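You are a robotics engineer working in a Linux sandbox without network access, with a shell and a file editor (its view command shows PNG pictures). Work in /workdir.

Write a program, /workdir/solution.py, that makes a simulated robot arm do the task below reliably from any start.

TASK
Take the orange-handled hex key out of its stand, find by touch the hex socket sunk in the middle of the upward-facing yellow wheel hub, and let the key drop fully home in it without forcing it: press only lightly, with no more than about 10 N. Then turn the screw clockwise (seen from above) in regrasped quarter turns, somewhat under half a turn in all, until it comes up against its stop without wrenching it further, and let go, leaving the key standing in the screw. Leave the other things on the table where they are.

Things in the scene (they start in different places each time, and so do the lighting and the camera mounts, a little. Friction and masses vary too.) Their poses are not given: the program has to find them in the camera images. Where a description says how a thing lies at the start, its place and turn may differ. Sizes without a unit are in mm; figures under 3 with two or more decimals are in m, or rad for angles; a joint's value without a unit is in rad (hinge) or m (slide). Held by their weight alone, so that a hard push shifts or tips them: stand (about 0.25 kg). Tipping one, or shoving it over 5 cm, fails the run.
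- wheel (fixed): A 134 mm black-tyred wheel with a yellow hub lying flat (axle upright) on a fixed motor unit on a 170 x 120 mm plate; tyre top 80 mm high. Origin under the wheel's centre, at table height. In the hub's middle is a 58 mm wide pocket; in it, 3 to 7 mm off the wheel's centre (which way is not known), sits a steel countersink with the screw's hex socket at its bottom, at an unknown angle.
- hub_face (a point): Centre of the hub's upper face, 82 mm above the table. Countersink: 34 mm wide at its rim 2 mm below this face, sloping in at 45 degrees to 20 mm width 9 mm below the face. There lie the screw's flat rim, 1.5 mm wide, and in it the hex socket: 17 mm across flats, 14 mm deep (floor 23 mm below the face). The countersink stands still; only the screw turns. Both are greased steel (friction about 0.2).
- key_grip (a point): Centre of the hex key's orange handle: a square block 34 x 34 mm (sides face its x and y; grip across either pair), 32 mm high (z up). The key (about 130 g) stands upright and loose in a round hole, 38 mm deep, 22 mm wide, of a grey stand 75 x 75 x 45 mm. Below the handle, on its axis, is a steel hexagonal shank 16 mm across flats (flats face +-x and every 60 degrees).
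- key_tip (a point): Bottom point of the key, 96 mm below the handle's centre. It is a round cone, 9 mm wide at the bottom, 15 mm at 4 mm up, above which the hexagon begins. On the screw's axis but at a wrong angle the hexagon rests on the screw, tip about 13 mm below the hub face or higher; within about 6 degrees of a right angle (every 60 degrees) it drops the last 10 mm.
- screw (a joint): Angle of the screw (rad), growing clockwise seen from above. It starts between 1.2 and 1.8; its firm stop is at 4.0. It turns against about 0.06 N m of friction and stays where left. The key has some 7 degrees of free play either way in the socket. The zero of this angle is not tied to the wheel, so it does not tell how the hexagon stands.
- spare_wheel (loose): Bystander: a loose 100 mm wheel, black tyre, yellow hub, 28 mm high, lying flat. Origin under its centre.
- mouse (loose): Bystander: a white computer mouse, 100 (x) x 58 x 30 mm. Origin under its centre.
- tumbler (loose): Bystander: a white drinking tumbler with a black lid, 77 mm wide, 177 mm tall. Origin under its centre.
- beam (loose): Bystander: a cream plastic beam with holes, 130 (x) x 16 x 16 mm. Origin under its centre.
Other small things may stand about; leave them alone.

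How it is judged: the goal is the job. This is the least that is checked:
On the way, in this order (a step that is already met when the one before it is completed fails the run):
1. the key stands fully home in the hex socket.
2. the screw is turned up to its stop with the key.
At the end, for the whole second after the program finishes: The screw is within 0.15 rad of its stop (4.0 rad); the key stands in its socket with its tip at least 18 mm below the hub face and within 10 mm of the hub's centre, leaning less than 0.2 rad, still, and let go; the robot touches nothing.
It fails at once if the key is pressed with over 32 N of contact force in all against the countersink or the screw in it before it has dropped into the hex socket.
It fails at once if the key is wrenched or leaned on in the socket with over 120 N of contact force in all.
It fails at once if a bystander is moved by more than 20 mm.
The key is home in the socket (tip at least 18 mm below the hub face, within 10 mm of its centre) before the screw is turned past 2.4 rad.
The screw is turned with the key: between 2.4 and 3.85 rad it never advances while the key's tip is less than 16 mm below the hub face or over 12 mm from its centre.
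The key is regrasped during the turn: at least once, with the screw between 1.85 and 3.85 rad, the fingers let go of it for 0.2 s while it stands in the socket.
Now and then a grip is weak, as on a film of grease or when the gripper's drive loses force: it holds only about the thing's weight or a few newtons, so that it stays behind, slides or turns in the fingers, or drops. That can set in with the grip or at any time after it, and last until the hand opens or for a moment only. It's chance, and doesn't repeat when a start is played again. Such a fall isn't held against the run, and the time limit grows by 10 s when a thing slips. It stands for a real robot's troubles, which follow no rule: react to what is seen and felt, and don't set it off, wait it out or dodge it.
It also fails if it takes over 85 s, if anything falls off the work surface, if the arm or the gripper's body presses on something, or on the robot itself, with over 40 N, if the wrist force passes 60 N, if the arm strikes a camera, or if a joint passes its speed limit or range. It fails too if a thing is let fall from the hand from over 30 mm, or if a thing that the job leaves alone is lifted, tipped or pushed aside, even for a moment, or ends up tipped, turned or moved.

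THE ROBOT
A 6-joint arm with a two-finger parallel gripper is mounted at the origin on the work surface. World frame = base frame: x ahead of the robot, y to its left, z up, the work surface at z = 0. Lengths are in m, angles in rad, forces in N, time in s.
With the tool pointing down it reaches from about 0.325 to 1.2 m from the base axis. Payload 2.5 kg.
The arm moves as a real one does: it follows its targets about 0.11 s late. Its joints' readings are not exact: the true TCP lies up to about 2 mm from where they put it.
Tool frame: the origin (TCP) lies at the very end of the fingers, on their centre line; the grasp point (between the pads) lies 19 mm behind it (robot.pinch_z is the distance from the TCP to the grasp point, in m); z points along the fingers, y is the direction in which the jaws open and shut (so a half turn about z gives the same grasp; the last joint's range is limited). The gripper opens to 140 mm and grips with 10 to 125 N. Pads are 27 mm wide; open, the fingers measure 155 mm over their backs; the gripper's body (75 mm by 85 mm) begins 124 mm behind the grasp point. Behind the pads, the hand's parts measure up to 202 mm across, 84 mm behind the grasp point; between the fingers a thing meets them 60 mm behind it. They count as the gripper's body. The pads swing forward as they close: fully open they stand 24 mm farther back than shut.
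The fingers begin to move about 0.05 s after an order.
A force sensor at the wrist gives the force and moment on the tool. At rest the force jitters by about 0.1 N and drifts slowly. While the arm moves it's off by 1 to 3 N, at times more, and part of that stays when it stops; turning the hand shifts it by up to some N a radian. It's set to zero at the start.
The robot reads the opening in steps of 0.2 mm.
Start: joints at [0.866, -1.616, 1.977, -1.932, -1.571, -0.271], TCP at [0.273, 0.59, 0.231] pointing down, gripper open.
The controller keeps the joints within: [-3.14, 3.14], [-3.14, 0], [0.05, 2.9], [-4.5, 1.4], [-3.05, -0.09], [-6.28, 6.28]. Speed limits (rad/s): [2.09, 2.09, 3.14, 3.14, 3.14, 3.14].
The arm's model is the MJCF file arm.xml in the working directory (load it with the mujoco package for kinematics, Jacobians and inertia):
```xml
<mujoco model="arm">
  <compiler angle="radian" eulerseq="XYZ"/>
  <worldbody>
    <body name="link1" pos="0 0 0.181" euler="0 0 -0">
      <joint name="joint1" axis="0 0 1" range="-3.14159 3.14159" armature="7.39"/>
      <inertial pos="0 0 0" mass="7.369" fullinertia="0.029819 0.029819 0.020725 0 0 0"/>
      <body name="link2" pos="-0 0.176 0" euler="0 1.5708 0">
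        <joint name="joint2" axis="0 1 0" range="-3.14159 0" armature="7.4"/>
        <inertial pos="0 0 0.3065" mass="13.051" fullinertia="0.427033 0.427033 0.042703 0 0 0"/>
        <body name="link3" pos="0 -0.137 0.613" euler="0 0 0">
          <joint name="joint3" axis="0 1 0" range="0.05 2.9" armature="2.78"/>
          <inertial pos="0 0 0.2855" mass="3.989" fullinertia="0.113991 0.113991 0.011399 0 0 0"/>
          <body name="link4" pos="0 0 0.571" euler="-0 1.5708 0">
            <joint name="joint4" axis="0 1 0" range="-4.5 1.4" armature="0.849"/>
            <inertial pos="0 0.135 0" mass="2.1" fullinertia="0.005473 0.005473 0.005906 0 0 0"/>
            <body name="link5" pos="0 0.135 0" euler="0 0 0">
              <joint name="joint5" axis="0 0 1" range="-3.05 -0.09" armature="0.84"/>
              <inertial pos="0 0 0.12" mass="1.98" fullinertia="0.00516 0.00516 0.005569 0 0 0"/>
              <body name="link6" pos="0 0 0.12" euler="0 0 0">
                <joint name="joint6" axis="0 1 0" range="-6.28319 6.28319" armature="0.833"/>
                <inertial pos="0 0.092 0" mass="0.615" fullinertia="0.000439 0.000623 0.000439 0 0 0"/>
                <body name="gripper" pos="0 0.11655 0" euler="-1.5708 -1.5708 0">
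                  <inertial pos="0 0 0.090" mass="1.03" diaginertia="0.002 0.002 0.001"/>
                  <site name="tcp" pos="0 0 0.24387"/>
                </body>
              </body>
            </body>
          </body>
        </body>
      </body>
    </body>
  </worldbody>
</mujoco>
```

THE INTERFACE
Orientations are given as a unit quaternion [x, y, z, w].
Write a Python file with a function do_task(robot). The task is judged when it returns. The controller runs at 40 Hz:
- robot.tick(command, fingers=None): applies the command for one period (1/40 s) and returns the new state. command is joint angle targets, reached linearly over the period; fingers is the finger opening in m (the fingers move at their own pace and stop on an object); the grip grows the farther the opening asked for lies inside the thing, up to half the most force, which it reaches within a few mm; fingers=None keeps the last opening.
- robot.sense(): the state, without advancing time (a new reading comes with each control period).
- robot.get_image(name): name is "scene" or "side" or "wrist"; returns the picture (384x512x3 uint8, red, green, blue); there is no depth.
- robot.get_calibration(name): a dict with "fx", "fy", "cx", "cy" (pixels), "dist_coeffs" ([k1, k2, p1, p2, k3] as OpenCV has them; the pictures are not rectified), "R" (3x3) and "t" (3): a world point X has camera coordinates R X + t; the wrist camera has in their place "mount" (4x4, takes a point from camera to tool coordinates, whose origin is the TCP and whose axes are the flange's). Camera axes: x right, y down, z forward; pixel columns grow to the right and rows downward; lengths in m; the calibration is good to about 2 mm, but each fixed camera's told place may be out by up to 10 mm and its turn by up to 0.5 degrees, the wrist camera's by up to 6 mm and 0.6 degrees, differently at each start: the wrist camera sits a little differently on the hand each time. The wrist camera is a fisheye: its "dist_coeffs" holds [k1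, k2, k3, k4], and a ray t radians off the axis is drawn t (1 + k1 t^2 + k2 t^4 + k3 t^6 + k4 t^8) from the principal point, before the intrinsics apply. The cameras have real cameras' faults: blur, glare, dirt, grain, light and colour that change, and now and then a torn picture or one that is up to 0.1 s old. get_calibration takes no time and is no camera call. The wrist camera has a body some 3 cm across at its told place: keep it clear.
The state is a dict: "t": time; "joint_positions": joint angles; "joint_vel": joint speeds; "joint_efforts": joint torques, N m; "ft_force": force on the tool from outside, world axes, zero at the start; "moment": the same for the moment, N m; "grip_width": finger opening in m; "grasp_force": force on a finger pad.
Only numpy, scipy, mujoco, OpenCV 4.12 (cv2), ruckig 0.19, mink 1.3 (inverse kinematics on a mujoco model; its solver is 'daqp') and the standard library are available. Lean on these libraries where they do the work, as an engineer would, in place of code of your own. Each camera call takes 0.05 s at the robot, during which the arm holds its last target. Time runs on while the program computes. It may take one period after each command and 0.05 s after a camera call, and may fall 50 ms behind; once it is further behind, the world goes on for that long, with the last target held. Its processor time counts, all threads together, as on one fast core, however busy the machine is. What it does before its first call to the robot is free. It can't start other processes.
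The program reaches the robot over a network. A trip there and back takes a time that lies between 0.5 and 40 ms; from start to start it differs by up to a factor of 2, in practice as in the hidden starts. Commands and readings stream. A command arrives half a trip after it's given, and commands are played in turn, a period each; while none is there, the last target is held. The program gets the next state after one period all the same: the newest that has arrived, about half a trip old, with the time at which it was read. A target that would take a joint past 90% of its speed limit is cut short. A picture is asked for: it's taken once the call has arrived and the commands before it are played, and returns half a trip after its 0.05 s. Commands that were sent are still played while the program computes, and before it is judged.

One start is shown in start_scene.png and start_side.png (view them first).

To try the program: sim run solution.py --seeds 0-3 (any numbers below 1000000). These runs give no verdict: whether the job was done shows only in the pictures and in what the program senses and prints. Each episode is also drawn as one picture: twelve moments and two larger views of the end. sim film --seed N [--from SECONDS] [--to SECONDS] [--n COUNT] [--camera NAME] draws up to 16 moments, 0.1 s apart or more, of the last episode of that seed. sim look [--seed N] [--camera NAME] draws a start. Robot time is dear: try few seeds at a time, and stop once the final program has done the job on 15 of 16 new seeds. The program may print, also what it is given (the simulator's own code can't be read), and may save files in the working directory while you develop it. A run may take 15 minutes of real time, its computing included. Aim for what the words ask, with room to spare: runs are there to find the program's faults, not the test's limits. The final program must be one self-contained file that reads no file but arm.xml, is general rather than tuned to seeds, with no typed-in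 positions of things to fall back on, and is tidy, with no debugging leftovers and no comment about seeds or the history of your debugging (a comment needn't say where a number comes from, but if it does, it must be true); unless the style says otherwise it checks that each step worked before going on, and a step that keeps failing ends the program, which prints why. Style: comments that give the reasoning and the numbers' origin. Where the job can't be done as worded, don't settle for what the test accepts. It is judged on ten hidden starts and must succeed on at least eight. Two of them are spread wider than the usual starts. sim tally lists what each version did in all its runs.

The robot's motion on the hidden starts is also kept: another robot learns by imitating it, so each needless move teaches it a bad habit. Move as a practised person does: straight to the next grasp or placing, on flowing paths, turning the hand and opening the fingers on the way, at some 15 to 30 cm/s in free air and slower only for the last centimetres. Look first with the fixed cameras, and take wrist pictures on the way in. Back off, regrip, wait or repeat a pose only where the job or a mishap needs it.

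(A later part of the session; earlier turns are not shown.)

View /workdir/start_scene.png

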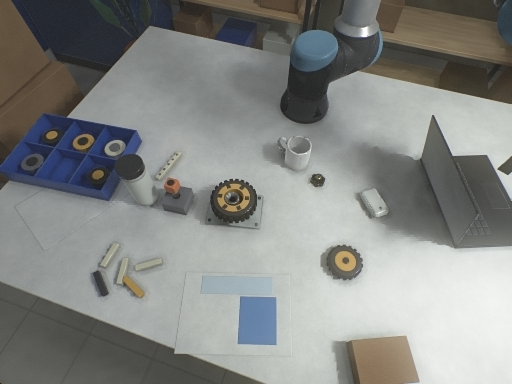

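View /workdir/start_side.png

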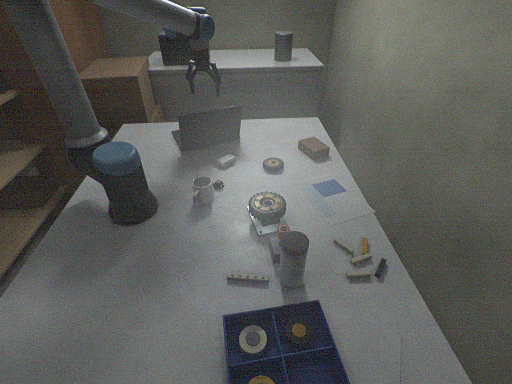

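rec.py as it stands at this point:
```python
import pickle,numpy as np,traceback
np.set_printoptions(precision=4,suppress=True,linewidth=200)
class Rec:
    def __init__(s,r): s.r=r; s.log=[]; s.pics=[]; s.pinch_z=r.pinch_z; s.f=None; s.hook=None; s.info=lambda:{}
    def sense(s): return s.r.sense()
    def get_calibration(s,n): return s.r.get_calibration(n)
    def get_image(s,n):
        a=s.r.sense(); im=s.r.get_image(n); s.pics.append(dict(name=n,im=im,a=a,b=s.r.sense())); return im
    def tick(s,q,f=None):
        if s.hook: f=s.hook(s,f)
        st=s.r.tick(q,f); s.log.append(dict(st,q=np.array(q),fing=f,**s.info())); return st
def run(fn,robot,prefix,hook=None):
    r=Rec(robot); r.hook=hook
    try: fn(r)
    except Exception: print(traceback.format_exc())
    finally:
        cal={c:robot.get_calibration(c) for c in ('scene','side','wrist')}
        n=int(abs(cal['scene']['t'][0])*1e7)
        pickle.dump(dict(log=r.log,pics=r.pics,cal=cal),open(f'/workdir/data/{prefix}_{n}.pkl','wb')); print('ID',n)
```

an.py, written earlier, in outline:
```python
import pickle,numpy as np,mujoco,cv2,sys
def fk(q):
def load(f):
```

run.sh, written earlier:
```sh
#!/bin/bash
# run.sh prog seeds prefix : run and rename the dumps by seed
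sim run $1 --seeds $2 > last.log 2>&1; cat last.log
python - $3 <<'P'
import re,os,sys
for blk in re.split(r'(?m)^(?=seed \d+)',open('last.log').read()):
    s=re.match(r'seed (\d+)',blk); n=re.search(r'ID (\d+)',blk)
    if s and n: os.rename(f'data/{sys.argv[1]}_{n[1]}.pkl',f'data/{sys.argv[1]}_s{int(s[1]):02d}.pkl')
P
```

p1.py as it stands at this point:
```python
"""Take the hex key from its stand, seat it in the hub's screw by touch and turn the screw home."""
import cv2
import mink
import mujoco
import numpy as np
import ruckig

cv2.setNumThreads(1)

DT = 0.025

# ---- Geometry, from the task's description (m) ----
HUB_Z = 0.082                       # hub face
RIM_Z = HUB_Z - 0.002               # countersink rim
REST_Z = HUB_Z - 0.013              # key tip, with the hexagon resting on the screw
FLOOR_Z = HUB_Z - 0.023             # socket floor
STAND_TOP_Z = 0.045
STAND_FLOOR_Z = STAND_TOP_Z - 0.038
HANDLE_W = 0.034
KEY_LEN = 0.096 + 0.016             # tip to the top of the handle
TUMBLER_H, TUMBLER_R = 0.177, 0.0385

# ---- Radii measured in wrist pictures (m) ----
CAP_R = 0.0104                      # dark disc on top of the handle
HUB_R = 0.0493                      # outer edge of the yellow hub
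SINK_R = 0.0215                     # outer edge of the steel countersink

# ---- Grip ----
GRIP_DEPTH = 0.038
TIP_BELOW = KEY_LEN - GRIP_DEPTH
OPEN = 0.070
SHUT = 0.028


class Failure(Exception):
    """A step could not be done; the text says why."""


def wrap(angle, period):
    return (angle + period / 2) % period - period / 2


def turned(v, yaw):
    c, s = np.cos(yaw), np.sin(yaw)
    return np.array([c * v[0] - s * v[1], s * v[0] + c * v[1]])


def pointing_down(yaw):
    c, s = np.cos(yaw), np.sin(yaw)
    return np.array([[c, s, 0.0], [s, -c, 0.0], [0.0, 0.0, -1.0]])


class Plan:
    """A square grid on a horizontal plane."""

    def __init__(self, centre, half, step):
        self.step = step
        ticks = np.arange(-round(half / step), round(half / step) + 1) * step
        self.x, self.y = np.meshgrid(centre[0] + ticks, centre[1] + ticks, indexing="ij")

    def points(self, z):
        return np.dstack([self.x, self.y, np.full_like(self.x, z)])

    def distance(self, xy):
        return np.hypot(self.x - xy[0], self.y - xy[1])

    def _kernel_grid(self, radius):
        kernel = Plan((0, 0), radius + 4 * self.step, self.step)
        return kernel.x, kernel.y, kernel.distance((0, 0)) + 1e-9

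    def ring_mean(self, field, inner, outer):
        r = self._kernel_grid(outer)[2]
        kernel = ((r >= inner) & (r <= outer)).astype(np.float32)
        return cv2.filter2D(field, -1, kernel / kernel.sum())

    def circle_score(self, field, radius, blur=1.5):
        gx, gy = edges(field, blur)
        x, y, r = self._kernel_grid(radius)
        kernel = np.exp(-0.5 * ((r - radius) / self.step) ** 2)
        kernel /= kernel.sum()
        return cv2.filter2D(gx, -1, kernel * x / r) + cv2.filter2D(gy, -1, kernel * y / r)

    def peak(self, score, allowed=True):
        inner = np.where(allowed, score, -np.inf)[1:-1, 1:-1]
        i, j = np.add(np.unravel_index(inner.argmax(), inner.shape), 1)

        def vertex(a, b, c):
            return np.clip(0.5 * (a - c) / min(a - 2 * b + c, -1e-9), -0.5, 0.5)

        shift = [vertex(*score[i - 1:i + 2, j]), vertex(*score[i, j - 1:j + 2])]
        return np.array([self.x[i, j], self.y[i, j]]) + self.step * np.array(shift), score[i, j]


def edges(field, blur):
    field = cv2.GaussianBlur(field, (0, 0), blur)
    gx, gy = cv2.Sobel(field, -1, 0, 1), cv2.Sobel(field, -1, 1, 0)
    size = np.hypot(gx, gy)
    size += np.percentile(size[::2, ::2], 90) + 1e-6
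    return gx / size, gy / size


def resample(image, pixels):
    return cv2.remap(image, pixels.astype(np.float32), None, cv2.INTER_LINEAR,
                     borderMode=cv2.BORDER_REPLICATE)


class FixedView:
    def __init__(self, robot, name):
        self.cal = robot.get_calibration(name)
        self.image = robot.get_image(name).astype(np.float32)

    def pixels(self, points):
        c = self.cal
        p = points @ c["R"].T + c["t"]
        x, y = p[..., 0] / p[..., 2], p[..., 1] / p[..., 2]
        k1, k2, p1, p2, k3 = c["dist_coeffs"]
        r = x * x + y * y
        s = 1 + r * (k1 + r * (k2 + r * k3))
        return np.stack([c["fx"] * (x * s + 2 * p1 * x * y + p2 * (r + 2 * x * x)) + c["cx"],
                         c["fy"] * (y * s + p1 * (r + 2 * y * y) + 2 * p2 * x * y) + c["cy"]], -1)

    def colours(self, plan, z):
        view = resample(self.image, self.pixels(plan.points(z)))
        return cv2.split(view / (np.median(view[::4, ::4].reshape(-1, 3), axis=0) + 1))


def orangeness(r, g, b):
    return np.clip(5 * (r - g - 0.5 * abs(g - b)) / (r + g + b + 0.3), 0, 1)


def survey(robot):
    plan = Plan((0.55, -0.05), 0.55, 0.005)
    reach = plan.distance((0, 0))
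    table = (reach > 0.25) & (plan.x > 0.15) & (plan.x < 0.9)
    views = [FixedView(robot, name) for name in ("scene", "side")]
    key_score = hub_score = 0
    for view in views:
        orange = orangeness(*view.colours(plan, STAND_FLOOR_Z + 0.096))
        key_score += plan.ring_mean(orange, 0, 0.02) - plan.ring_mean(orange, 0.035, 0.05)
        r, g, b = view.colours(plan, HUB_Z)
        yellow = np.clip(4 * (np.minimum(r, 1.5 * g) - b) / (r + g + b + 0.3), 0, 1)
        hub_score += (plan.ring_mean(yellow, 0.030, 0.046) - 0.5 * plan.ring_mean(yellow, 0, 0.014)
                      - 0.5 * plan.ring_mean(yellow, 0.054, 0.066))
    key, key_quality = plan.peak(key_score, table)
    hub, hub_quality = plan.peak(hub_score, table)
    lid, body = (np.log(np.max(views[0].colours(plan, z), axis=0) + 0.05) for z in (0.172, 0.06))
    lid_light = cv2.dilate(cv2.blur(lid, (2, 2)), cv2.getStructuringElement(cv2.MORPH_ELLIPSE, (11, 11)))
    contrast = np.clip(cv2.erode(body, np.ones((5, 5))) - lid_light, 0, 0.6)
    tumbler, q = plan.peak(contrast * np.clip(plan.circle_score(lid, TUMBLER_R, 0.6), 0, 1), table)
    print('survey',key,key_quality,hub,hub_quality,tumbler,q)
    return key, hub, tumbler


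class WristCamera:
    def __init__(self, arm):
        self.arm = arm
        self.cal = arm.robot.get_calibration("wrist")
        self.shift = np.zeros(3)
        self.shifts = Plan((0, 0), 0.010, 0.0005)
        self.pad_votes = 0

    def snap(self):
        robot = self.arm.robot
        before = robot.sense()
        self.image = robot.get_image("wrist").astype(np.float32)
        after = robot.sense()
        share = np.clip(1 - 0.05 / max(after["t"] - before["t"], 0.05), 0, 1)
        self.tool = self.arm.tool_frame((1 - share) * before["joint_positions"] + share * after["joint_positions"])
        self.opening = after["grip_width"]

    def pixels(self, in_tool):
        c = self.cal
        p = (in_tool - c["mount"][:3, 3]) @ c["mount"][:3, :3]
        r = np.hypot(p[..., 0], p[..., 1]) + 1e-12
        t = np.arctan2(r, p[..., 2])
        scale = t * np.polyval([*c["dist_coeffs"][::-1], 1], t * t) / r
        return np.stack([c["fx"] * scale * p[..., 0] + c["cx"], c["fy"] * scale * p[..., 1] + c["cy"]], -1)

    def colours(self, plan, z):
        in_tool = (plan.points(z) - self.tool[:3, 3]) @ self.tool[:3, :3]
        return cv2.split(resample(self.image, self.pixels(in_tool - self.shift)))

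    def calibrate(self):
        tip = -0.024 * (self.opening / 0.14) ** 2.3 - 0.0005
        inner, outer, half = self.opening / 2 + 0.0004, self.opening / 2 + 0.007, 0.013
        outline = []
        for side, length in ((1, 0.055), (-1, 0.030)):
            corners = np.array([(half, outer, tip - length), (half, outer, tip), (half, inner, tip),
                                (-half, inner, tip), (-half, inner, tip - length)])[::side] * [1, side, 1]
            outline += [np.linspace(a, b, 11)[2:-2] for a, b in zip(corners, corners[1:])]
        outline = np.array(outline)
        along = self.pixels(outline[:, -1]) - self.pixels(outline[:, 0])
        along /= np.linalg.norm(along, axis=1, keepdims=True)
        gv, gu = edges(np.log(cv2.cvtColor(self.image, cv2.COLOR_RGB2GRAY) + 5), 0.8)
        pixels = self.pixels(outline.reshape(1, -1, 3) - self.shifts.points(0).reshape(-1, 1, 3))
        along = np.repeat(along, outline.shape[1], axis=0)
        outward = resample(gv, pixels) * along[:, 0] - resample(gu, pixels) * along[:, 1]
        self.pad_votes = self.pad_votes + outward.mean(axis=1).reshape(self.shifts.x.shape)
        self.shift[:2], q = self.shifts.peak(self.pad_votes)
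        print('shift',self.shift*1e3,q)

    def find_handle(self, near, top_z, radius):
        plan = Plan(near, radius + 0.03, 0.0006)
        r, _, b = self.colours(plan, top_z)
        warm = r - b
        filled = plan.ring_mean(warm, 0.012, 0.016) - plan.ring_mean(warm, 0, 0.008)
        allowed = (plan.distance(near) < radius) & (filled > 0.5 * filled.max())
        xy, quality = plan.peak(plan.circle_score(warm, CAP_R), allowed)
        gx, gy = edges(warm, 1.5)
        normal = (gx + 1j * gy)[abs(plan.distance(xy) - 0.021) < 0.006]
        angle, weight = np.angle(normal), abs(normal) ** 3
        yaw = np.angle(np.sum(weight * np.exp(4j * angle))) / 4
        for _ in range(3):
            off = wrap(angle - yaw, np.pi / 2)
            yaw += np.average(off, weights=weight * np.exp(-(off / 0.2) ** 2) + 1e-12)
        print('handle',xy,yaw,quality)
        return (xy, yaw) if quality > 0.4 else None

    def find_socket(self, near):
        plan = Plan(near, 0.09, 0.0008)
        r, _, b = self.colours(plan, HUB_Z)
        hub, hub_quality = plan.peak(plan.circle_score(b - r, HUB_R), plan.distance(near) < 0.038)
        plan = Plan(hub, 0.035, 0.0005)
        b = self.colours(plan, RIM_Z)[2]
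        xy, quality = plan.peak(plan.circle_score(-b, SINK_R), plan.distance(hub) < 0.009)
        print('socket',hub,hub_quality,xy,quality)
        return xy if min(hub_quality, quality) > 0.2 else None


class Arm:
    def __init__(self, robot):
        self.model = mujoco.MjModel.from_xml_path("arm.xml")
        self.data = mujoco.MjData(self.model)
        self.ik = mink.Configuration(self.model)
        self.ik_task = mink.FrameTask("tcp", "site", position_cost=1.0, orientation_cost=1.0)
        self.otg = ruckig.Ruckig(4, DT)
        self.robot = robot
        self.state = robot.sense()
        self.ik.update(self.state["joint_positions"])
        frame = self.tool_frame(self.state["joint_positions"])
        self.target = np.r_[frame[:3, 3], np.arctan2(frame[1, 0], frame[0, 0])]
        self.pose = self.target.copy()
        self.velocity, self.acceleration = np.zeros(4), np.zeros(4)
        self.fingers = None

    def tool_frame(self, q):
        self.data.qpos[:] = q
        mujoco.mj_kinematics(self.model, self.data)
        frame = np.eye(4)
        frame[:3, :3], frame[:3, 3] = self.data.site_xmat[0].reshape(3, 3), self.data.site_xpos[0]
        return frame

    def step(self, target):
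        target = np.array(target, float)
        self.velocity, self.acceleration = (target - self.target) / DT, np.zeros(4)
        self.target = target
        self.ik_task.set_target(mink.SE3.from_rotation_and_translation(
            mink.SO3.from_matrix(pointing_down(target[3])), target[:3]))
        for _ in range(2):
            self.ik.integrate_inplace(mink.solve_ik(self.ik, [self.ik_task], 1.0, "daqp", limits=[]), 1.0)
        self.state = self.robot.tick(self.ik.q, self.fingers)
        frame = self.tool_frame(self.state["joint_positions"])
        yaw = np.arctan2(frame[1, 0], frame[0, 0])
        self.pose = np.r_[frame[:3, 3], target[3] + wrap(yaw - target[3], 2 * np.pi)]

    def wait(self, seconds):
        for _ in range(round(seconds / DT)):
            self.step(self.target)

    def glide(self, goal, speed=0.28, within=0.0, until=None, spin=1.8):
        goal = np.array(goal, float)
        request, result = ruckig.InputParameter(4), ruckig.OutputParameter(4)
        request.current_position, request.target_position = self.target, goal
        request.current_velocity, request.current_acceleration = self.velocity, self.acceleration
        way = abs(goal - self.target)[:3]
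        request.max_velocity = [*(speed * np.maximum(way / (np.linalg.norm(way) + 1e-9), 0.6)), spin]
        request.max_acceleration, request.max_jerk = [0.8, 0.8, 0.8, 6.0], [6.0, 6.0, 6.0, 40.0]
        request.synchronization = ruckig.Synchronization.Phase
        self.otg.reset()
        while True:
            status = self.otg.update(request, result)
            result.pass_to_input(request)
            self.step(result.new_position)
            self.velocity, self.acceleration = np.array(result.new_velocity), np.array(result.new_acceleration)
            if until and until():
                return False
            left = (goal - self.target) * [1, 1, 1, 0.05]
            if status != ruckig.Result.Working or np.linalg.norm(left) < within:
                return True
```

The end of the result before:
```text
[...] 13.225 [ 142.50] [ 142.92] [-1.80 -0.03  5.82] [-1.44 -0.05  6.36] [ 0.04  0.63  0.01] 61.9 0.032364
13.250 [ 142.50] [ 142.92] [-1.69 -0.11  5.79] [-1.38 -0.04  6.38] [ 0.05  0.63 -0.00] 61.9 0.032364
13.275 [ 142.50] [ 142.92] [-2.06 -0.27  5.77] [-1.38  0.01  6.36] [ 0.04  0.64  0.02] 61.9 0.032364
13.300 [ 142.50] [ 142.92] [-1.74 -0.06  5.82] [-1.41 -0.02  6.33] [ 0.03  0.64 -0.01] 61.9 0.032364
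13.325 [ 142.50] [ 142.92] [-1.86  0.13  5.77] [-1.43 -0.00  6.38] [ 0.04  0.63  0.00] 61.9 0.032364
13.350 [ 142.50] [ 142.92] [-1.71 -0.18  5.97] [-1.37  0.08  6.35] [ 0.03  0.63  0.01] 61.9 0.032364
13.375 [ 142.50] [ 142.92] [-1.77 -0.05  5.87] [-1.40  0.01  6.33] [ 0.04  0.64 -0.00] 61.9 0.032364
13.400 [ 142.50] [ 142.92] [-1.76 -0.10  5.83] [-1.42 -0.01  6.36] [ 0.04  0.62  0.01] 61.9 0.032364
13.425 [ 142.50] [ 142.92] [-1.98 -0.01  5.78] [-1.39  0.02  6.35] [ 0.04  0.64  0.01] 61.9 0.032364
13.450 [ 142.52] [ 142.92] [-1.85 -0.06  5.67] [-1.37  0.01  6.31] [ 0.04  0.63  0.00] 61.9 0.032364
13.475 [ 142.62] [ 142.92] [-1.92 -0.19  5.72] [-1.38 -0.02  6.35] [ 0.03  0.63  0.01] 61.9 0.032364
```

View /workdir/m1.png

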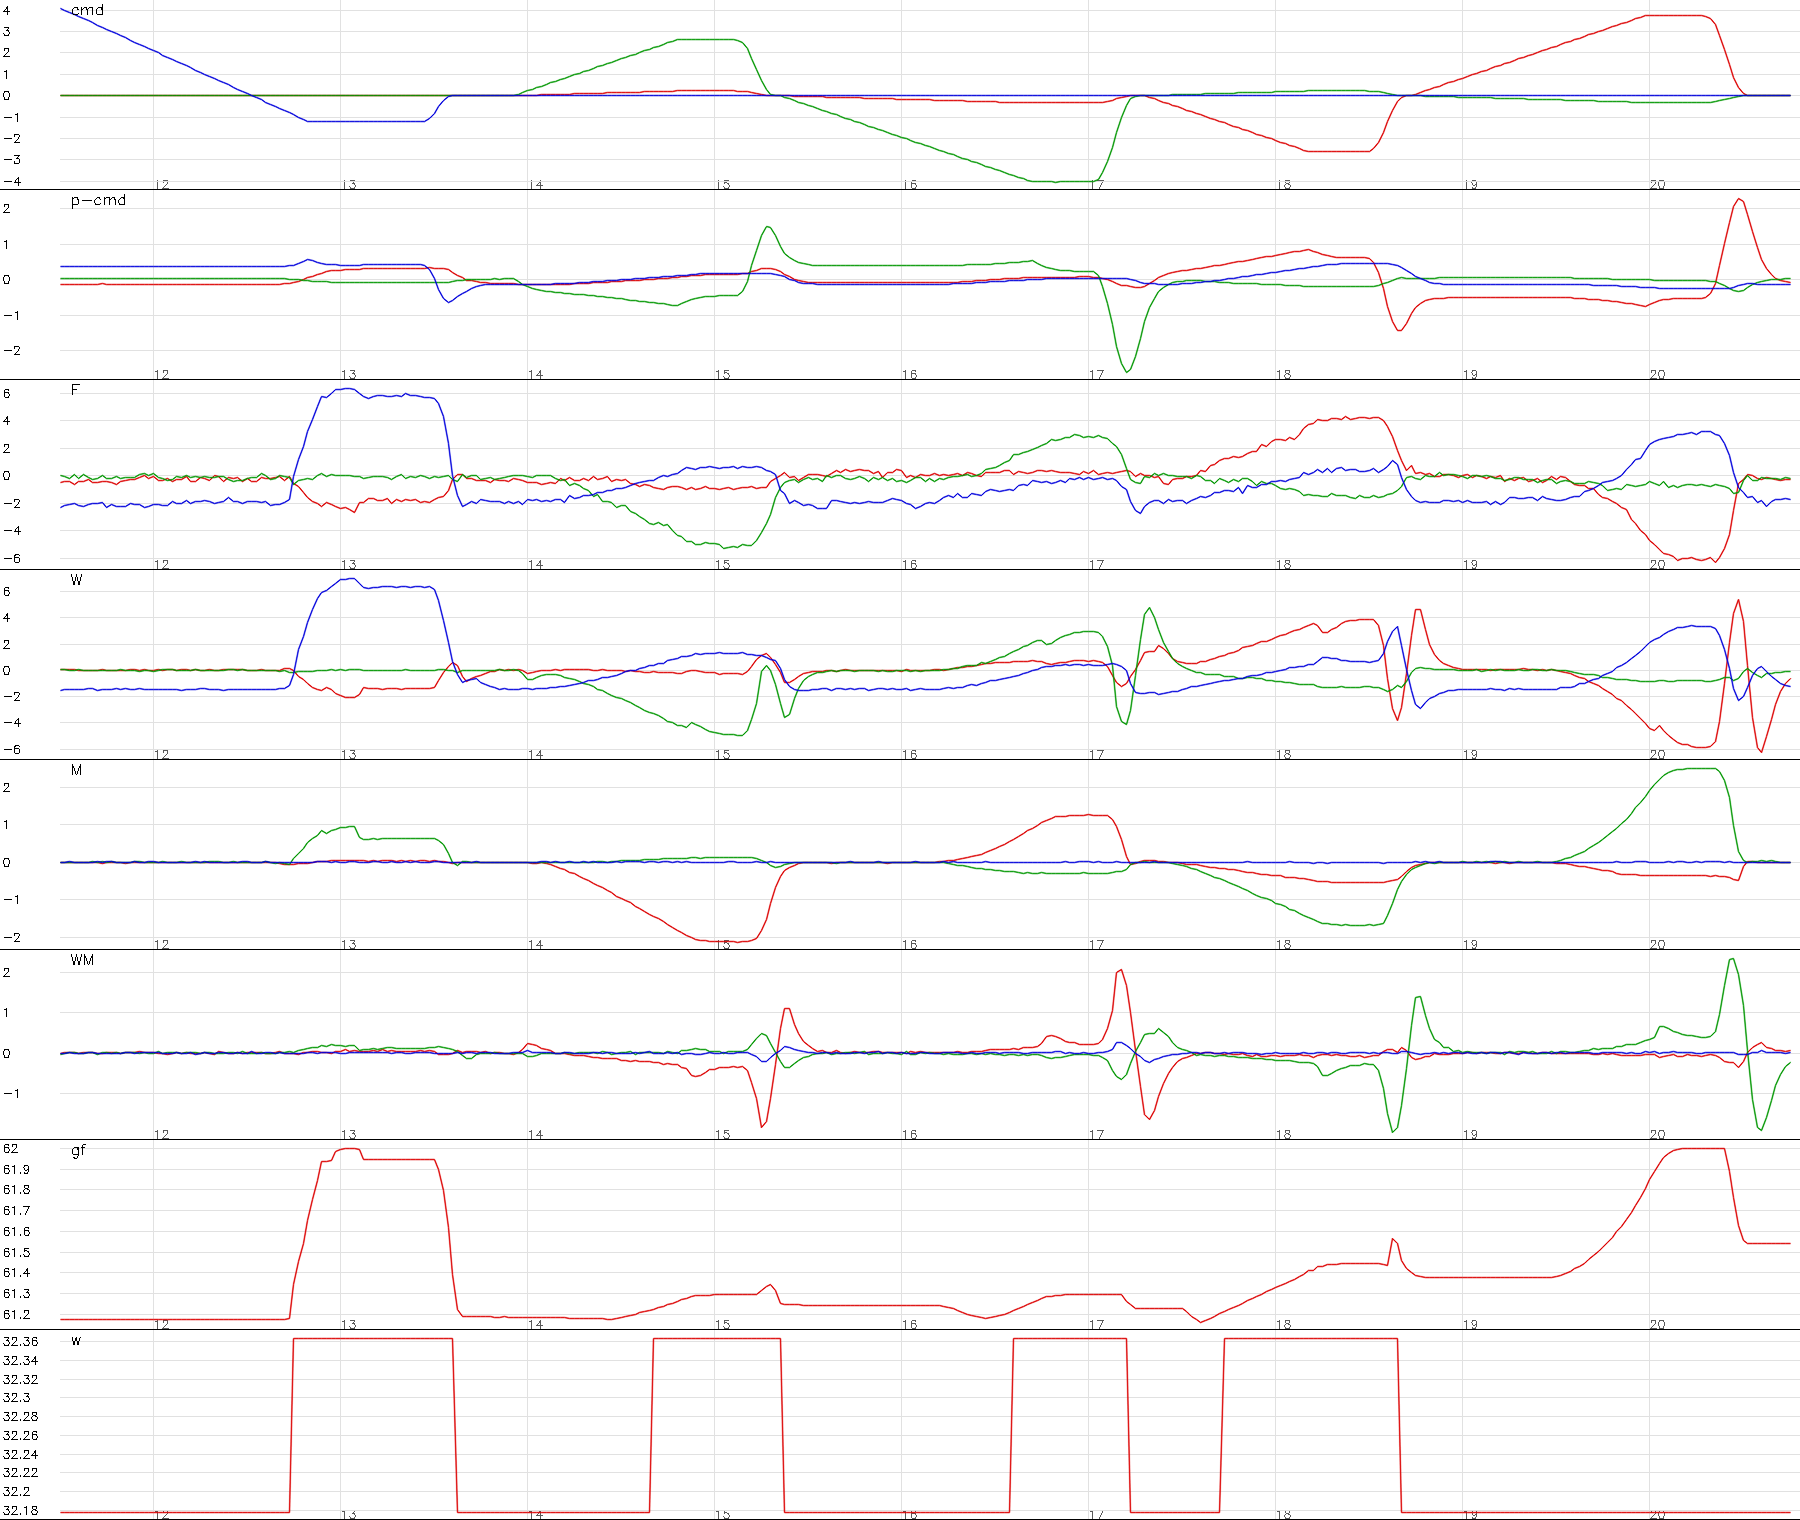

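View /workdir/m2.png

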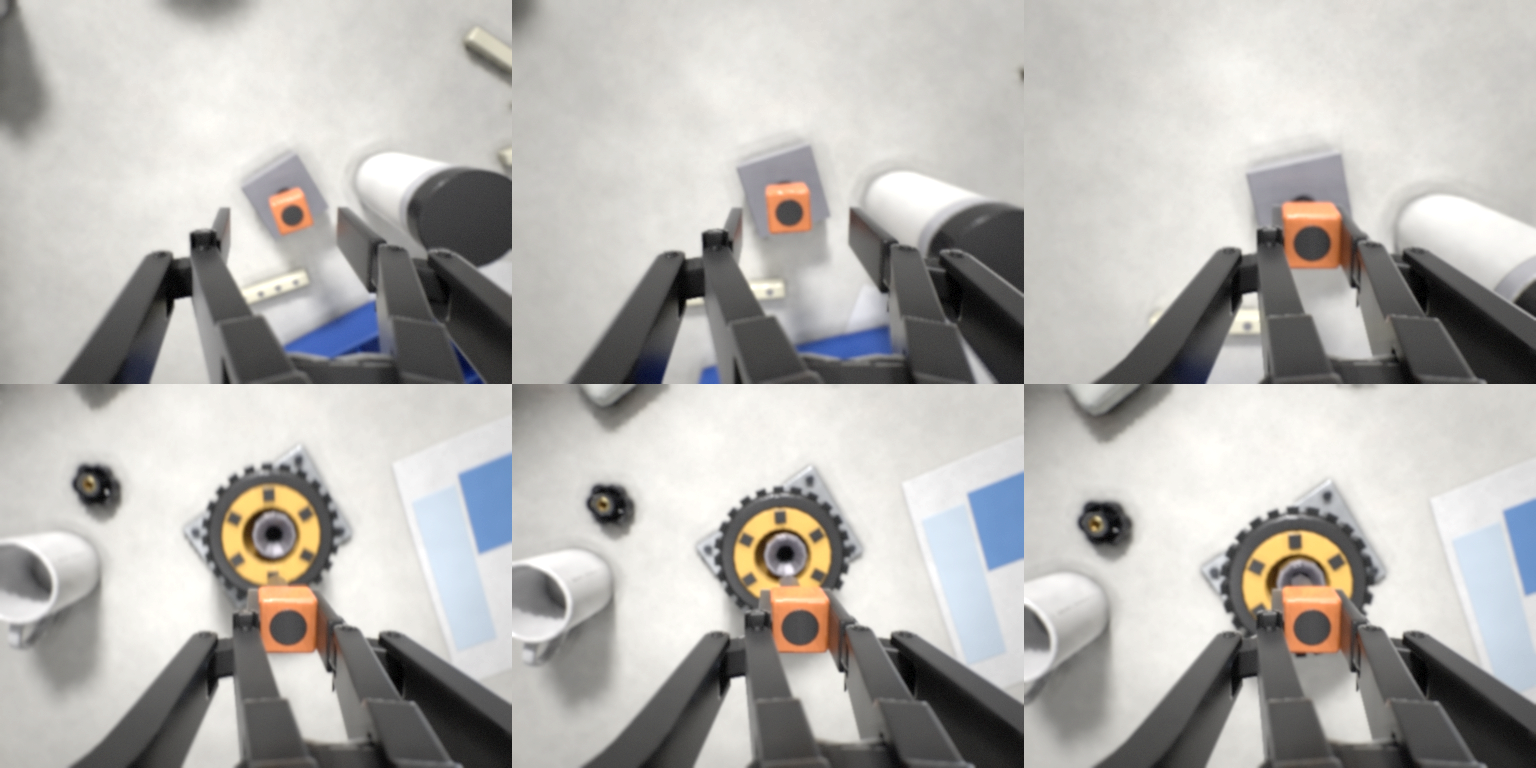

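```bash
cd /workdir; python - <<'E'
s=open('p1.py').read()
s=s.replace('''        self.fingers = None

''','''        self.fingers = None
        self.force, self.drift = np.zeros(3), np.zeros(3)

''')
s=s.replace('''        self.state = self.robot.tick(self.ik.q, self.fingers)
''','''        before, self.state = self.state, self.robot.tick(self.ik.q, self.fingers)
''')
s=s.replace('''2 * np.pi)]

    def wait''','''2 * np.pi)]
        self._update_force(before)

    def _update_force(self, before):
        now, model, data = self.state, self.model, self.data
        period = now["t"] - before["t"]
        if 0 < period < 2 * DT:
            data.qvel[:] = (now["joint_vel"] + before["joint_vel"]) / 2
            data.qacc[:] = (now["joint_vel"] - before["joint_vel"]) / period
            data.qpos[:] = (now["joint_positions"] + before["joint_positions"]) / 2
            mujoco.mj_inverse(model, data)
            jacobian = np.zeros((6, 6))
            mujoco.mj_jacSite(model, data, jacobian[:3], jacobian[3:], 0)
            outside = data.qfrc_inverse - (now["joint_efforts"] + before["joint_efforts"]) / 2
            by_joints = np.linalg.solve(jacobian.T, outside)[:3]
            self.drift += 0.12 * ((now["ft_force"] + before["ft_force"]) / 2 - by_joints - self.drift)
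        self.force = now["ft_force"] - self.drift

    def wait''')
open('p1.py','w').write(s)
E
cat > ex3.py <<'E'
import sys; sys.path.insert(0,'/workdir')
import rec
from p1 import *
from collections import deque
def job(robot):
    a=Arm(robot);cam=WristCamera(a);key,hub,tum=survey(robot);y=a.target[3]
    robot.info=lambda:dict(force=a.force.copy())
    top=STAND_FLOOR_Z+KEY_LEN
    a.glide([*key,.25,y],until=lambda:np.linalg.norm(a.target[:2]-key)<.3)
    a.fingers=OPEN
    a.glide([*key,.195,y],within=.012)
    cam.snap();cam.calibrate();key,ky=cam.find_handle(key,top,.04);y+=wrap(ky-y,np.pi/2)
    a.glide([*key,.135,y],within=.003)
    cam.snap();cam.calibrate();key,ky=cam.find_handle(key,top,.015);y+=wrap(ky-y,np.pi/2)
    a.glide([*key,top-GRIP_DEPTH,y],speed=.15);a.wait(.05)
    a.fingers=SHUT;a.wait(.3)
    a.glide([*key,.19,y],within=.05)
    a.glide([*hub,.19,y],within=.01)
    cam.snap();s=cam.find_socket(hub)
    h,_=cam.find_handle(cam.tool[:2,3],cam.tool[2,3]+GRIP_DEPTH,.015);e=turned(h-cam.tool[:2,3],-y);print('inhand',e*1e3)
    a.glide([*(s-turned(e,y)),.076+TIP_BELOW,y],speed=.1)
    axis=s.copy();rec_=deque([0]*5,maxlen=5)
    P=lambda:a.force[2]+1.3
    tip=lambda:a.pose[2]-TIP_BELOW
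    def feel(F,w,boost=0):
        M=a.state['moment'];f=np.array([-M[1],M[0]])/.43
        axis[:]+=np.clip(f*.0012,-.006,.006)*DT
        dz=-.6*((F-P())/13000+sum(rec_));dz=np.clip(dz,-.004*DT,.01*DT)
        if boost and P()<2: dz=-boost*DT
        rec_.append(dz);yaw=a.target[3]-w*DT
        a.step([*(axis-turned(e,yaw)),a.target[2]+dz,yaw])
    a.wait(.1)
    while P()<3.5: feel(5.5,0,.008 if tip()>.0725 else 0)
    z0=tip();y0=a.target[3];print('touch',a.state['t'],z0,(axis-s)*1e3)
    while tip()>.064 and y0-a.target[3]<2.3:
        feel(5.5,.45 if P()>2.5 else 0)
    print('drop',a.state['t'],y0-a.target[3],(axis-s)*1e3)
    if tip()>.064: return
    while P()<3.5: feel(5.5,0)
    print('home',a.state['t'],tip(),(axis-s)*1e3)
    y0=a.target[3];w=0
    while y0-a.target[3]<np.pi/2-.001:
        w=min(w+4*DT,1.2,np.sqrt(2*3*(np.pi/2-y0+a.target[3]))+.02);feel(1.5,w)
    for _ in range(6):feel(1.5,0)
    print('q1',a.state['t'],(axis-s)*1e3)
    a.fingers=OPEN;a.wait(.15);e=np.zeros(2)
    a.glide([*axis,a.target[2],a.target[3]+np.pi/2],spin=2.2);a.wait(.1)
    cam.snap();h,ky=cam.find_handle(axis,FLOOR_Z+KEY_LEN,.02);print('lean',turned(h-axis,-a.pose[3])*1e3,wrap(ky-a.pose[3],np.pi/2))
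    g=[.0335,.0325,.028][int(abs(robot.get_calibration('scene')['t'][0])*1e7)%3];print('grip',g)
    a.fingers=g;a.wait(.4)
    y0=a.target[3]
    while y0-a.target[3]<1.6 and a.state['moment'][2]<.13: feel(1.5,.6 if y0-a.target[3]<.45 else .2)
    print('stop',a.state['t'],y0-a.target[3])
    for _ in range(14):feel(1.5,0)
    for _ in range(10):feel(1.5,-.2)
    a.fingers=OPEN;a.wait(.3);a.glide(a.target+[0,0,.06,0]);a.wait(.2)
    cam.snap();h,ky=cam.find_handle(axis,FLOOR_Z+KEY_LEN,.02);print('lean',turned(h-axis,-a.pose[3])*1e3,wrap(ky-a.pose[3],np.pi/2))
def do_task(robot): rec.run(job,robot,'ex3')
E
./run.sh ex3.py 4-7 ex3
cat > pl.py <<'E'
from an import *
o=load(sys.argv[1]);t0,t1=map(float,sys.argv[2:4]);i=np.searchsorted(o['t'],t0)
Fo=np.array([l.get('force',np.zeros(3)) for l in o['d']['log']])
plot(o,t0,t1,[('xy',np.c_[o['cmd'][:,:2],o['p'][:,:2]]-np.tile(o['cmd'][i,:2],2)),('tipz',np.c_[o['cmd'][:,2],o['p'][:,2]]-74),('yaw',o['p'][:,3]),('Fz',np.c_[o['ft_force'][:,2],Fo[:,2]]+1.3),('Flat',np.c_[-o['moment'][:,1],o['moment'][:,0]]/.43),('Mz',o['moment'][:,2]),('gf',o['grasp_force']),('w',np.clip(o['grip_width']*1e3,28,40))],fn=sys.argv[4] if len(sys.argv)>4 else 'm1.png')
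E
python pl.py data/ex3_s05.pkl 9.3 24
```

View /workdir/m1.png

```text
seed 4: ran (27.85 s, 0.05 s of it while the program computed)
  peaks (forces smoothed over 0.04 s; joint_speed as a share of its limit): {'wrist_N': 5.85, 'joint_speed': 0.69}
  printed:
    survey [ 0.463  -0.2602] 0.8194225 [ 0.6517 -0.0258] 0.9855901 [ 0.6281 -0.3693] 0.26019523
    shift [-1.6543  0.2201  0.    ] 0.6804365799922195
    handle [ 0.4655 -0.2564] 0.4224864 0.8769255
    shift [-1.5358  0.1716  0.    ] 1.3055562013563864
    handle [ 0.4665 -0.2574] 0.42726386 0.65896
    socket [ 0.6576 -0.0237] 0.47994024 [ 0.6529 -0.0253] 0.5645751
    handle [ 0.6334 -0.0451] 0.47747418 0.541659
    inhand [0.6501 0.4998]
    touch 10.0417 0.06923917560284867 [-0.1099  0.1516]
    drop 16.3167 2.013749999999998 [ 0.9376 -1.9076]
    home 18.0417 0.05944845876766047 [ 1.062  -1.8328]
    q1 19.7667 [-1.3308 -1.5954]
    handle [ 0.6533 -0.0276] 0.029731337 0.62077564
    lean [0.6805 1.7147] 0.04870411282985332
    grip 0.028
    stop 24.65 0.8899999999999886
    handle [ 0.6527 -0.027 ] -0.68327683 0.58518
    lean [-0.0042  1.6399] 0.17164948137674552
    ID 1503623
seed 5: ran (9.36 s, 0.05 s of it while the program computed)
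  peaks (forces smoothed over 0.04 s; joint_speed as a share of its limit): {'wrist_N': 4.57, 'joint_speed': 0.37}
  printed:
    survey [ 0.4535 -0.3043] 1.2169662 [0.5639 0.1534] 1.3038828 [ 0.6602 -0.3469] 0.39339498
    shift [-4.2919 -1.1786  0.    ] 0.7900829812862337
    handle [ 0.455  -0.2985] -0.20109075 0.856171
    shift [-4.1598 -1.0892  0.    ] 1.3773978090479804
    handle [ 0.4553 -0.299 ] -0.19748427 0.67216736
    socket [0.5648 0.1521] 0.55691767 [0.5647 0.1485] 0.56372404
    handle [0.5611 0.1417] -0.5953716 0.17199111
    Traceback (most recent call last):
      File "/workdir/rec.py", line 14, in run
        try: fn(r)
             ~~^^^
      File "/workdir/ex3.py", line 20, in job
        h,_=cam.find_handle(cam.tool[:2,3],cam.tool[2,3]+GRIP_DEPTH,.015);e=turned(h-cam.tool[:2,3],-y);print('inhand',e*1e3)
        ^^^
    TypeError: cannot unpack non-iterable NoneType object
    
    ID 2079044
seed 6: ran (23.4 s)
  peaks (forces smoothed over 0.04 s; joint_speed as a share of its limit): {'wrist_N': 5.88, 'joint_speed': 0.69}
  printed:
    survey [ 0.5487 -0.3057] 0.9054933 [ 0.6427 -0.0658] 1.3939149 [ 0.6614 -0.3721] 0.308059
    shift [ 1.7422 -1.8282  0.    ] 0.6166684621032046
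    handle [ 0.5405 -0.3083] 0.48645976 0.8605982
    shift [ 1.728  -1.8078  0.    ] 1.2646609244196796
    handle [ 0.5407 -0.3089] 0.5152329 0.6684271
    socket [ 0.6359 -0.07  ] 0.49344936 [ 0.64   -0.0737] 0.5141386
    handle [ 0.6284 -0.0872] 0.56979614 0.53419995
    inhand [-0.1142 -0.1969]
    touch 10.1667 0.06920661048894519 [-0.025  -0.1043]
    drop 13.1917 0.5287499999999997 [-0.1002 -1.0551]
    home 15.1167 0.05930319429920827 [-0.0768 -1.2204]
    q1 16.8417 [ 0.3146 -0.238 ]
    handle [ 0.6398 -0.0748] 0.02299626 0.6105777
    lean [-0.4609 -0.8848] 0.039275202262082476
    grip 0.028
    stop 20.2167 0.5800000000000004
    handle [ 0.64   -0.0744] -0.5485963 0.6016557
    lean [-0.2538 -0.6708] -0.005843116093493972
    ID 1606640
seed 7: ran (26.39 s)
  peaks (forces smoothed over 0.04 s; joint_speed as a share of its limit): {'wrist_N': 4.81, 'joint_speed': 0.69}
  printed:
    survey [ 0.38   -0.3024] 0.81410635 [0.5532 0.1762] 1.0553607 [ 0.628  -0.3593] 0.28961653
    shift [1.0416 1.3842 0.    ] 0.7377314137818985
    handle [ 0.3842 -0.3054] 0.36067218 0.86736023
    shift [1.1787 1.4485 0.    ] 1.4120195453892885
    handle [ 0.3841 -0.3059] 0.36899012 0.639561
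    socket [0.5576 0.1721] 0.4506604 [0.5594 0.1678] 0.55256796
    handle [0.539  0.1529] 0.42784 0.48669368
    inhand [0.4393 0.1909]
    touch 11.0667 0.06908344473029002 [-0.131  -0.0192]
    drop 13.4917 0.2024999999999999 [ 0.3791 -0.3095]
    home 15.4417 0.05934821254456302 [ 0.3399 -0.4149]
    q1 17.1667 [ 0.3684 -0.613 ]
    handle [0.5596 0.1673] 0.24884027 0.5011296
    lean [-0.1224  0.1458] 0.08563349053165548
    grip 0.0325
    stop 23.1917 1.1100000000000005
    handle [0.5596 0.1675] 0.5743579 0.60063636
    lean [-0.3476  0.2677] -0.1036926223237522
    ID 1860562
seed 4 drawn, picture: /workdir/pics/film_48_4.png
seed 5 drawn, picture: /workdir/pics/film_48_5.png
seed 6 drawn, picture: /workdir/pics/film_48_6.png
seed 7 drawn, picture: /workdir/pics/film_48_7.png
4 run
Traceback (most recent call last):
  File "/workdir/pl.py", line 4, in <module>
    plot(o,t0,t1,[('xy',np.c_[o['cmd'][:,:2],o['p'][:,:2]]-np.tile(o['cmd'][i,:2],2)),('tipz',np.c_[o['cmd'][:,2],o['p'][:,2]]-74),('yaw',o['p'][:,3]),('Fz',np.c_[o['ft_force'][:,2],Fo[:,2]]+1.3),('Flat',np.c_[-o['moment'][:,1],o['moment'][:,0]]/.43),('Mz',o['moment'][:,2]),('gf',o['grasp_force']),('w',np.clip(o['grip_width']*1e3,28,40))],fn=sys.argv[4] if len(sys.argv)>4 else 'm1.png')
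                                                                   ~~~~~~~~^^^^^^
IndexError: index 307 is out of bounds for axis 0 with size 307
```

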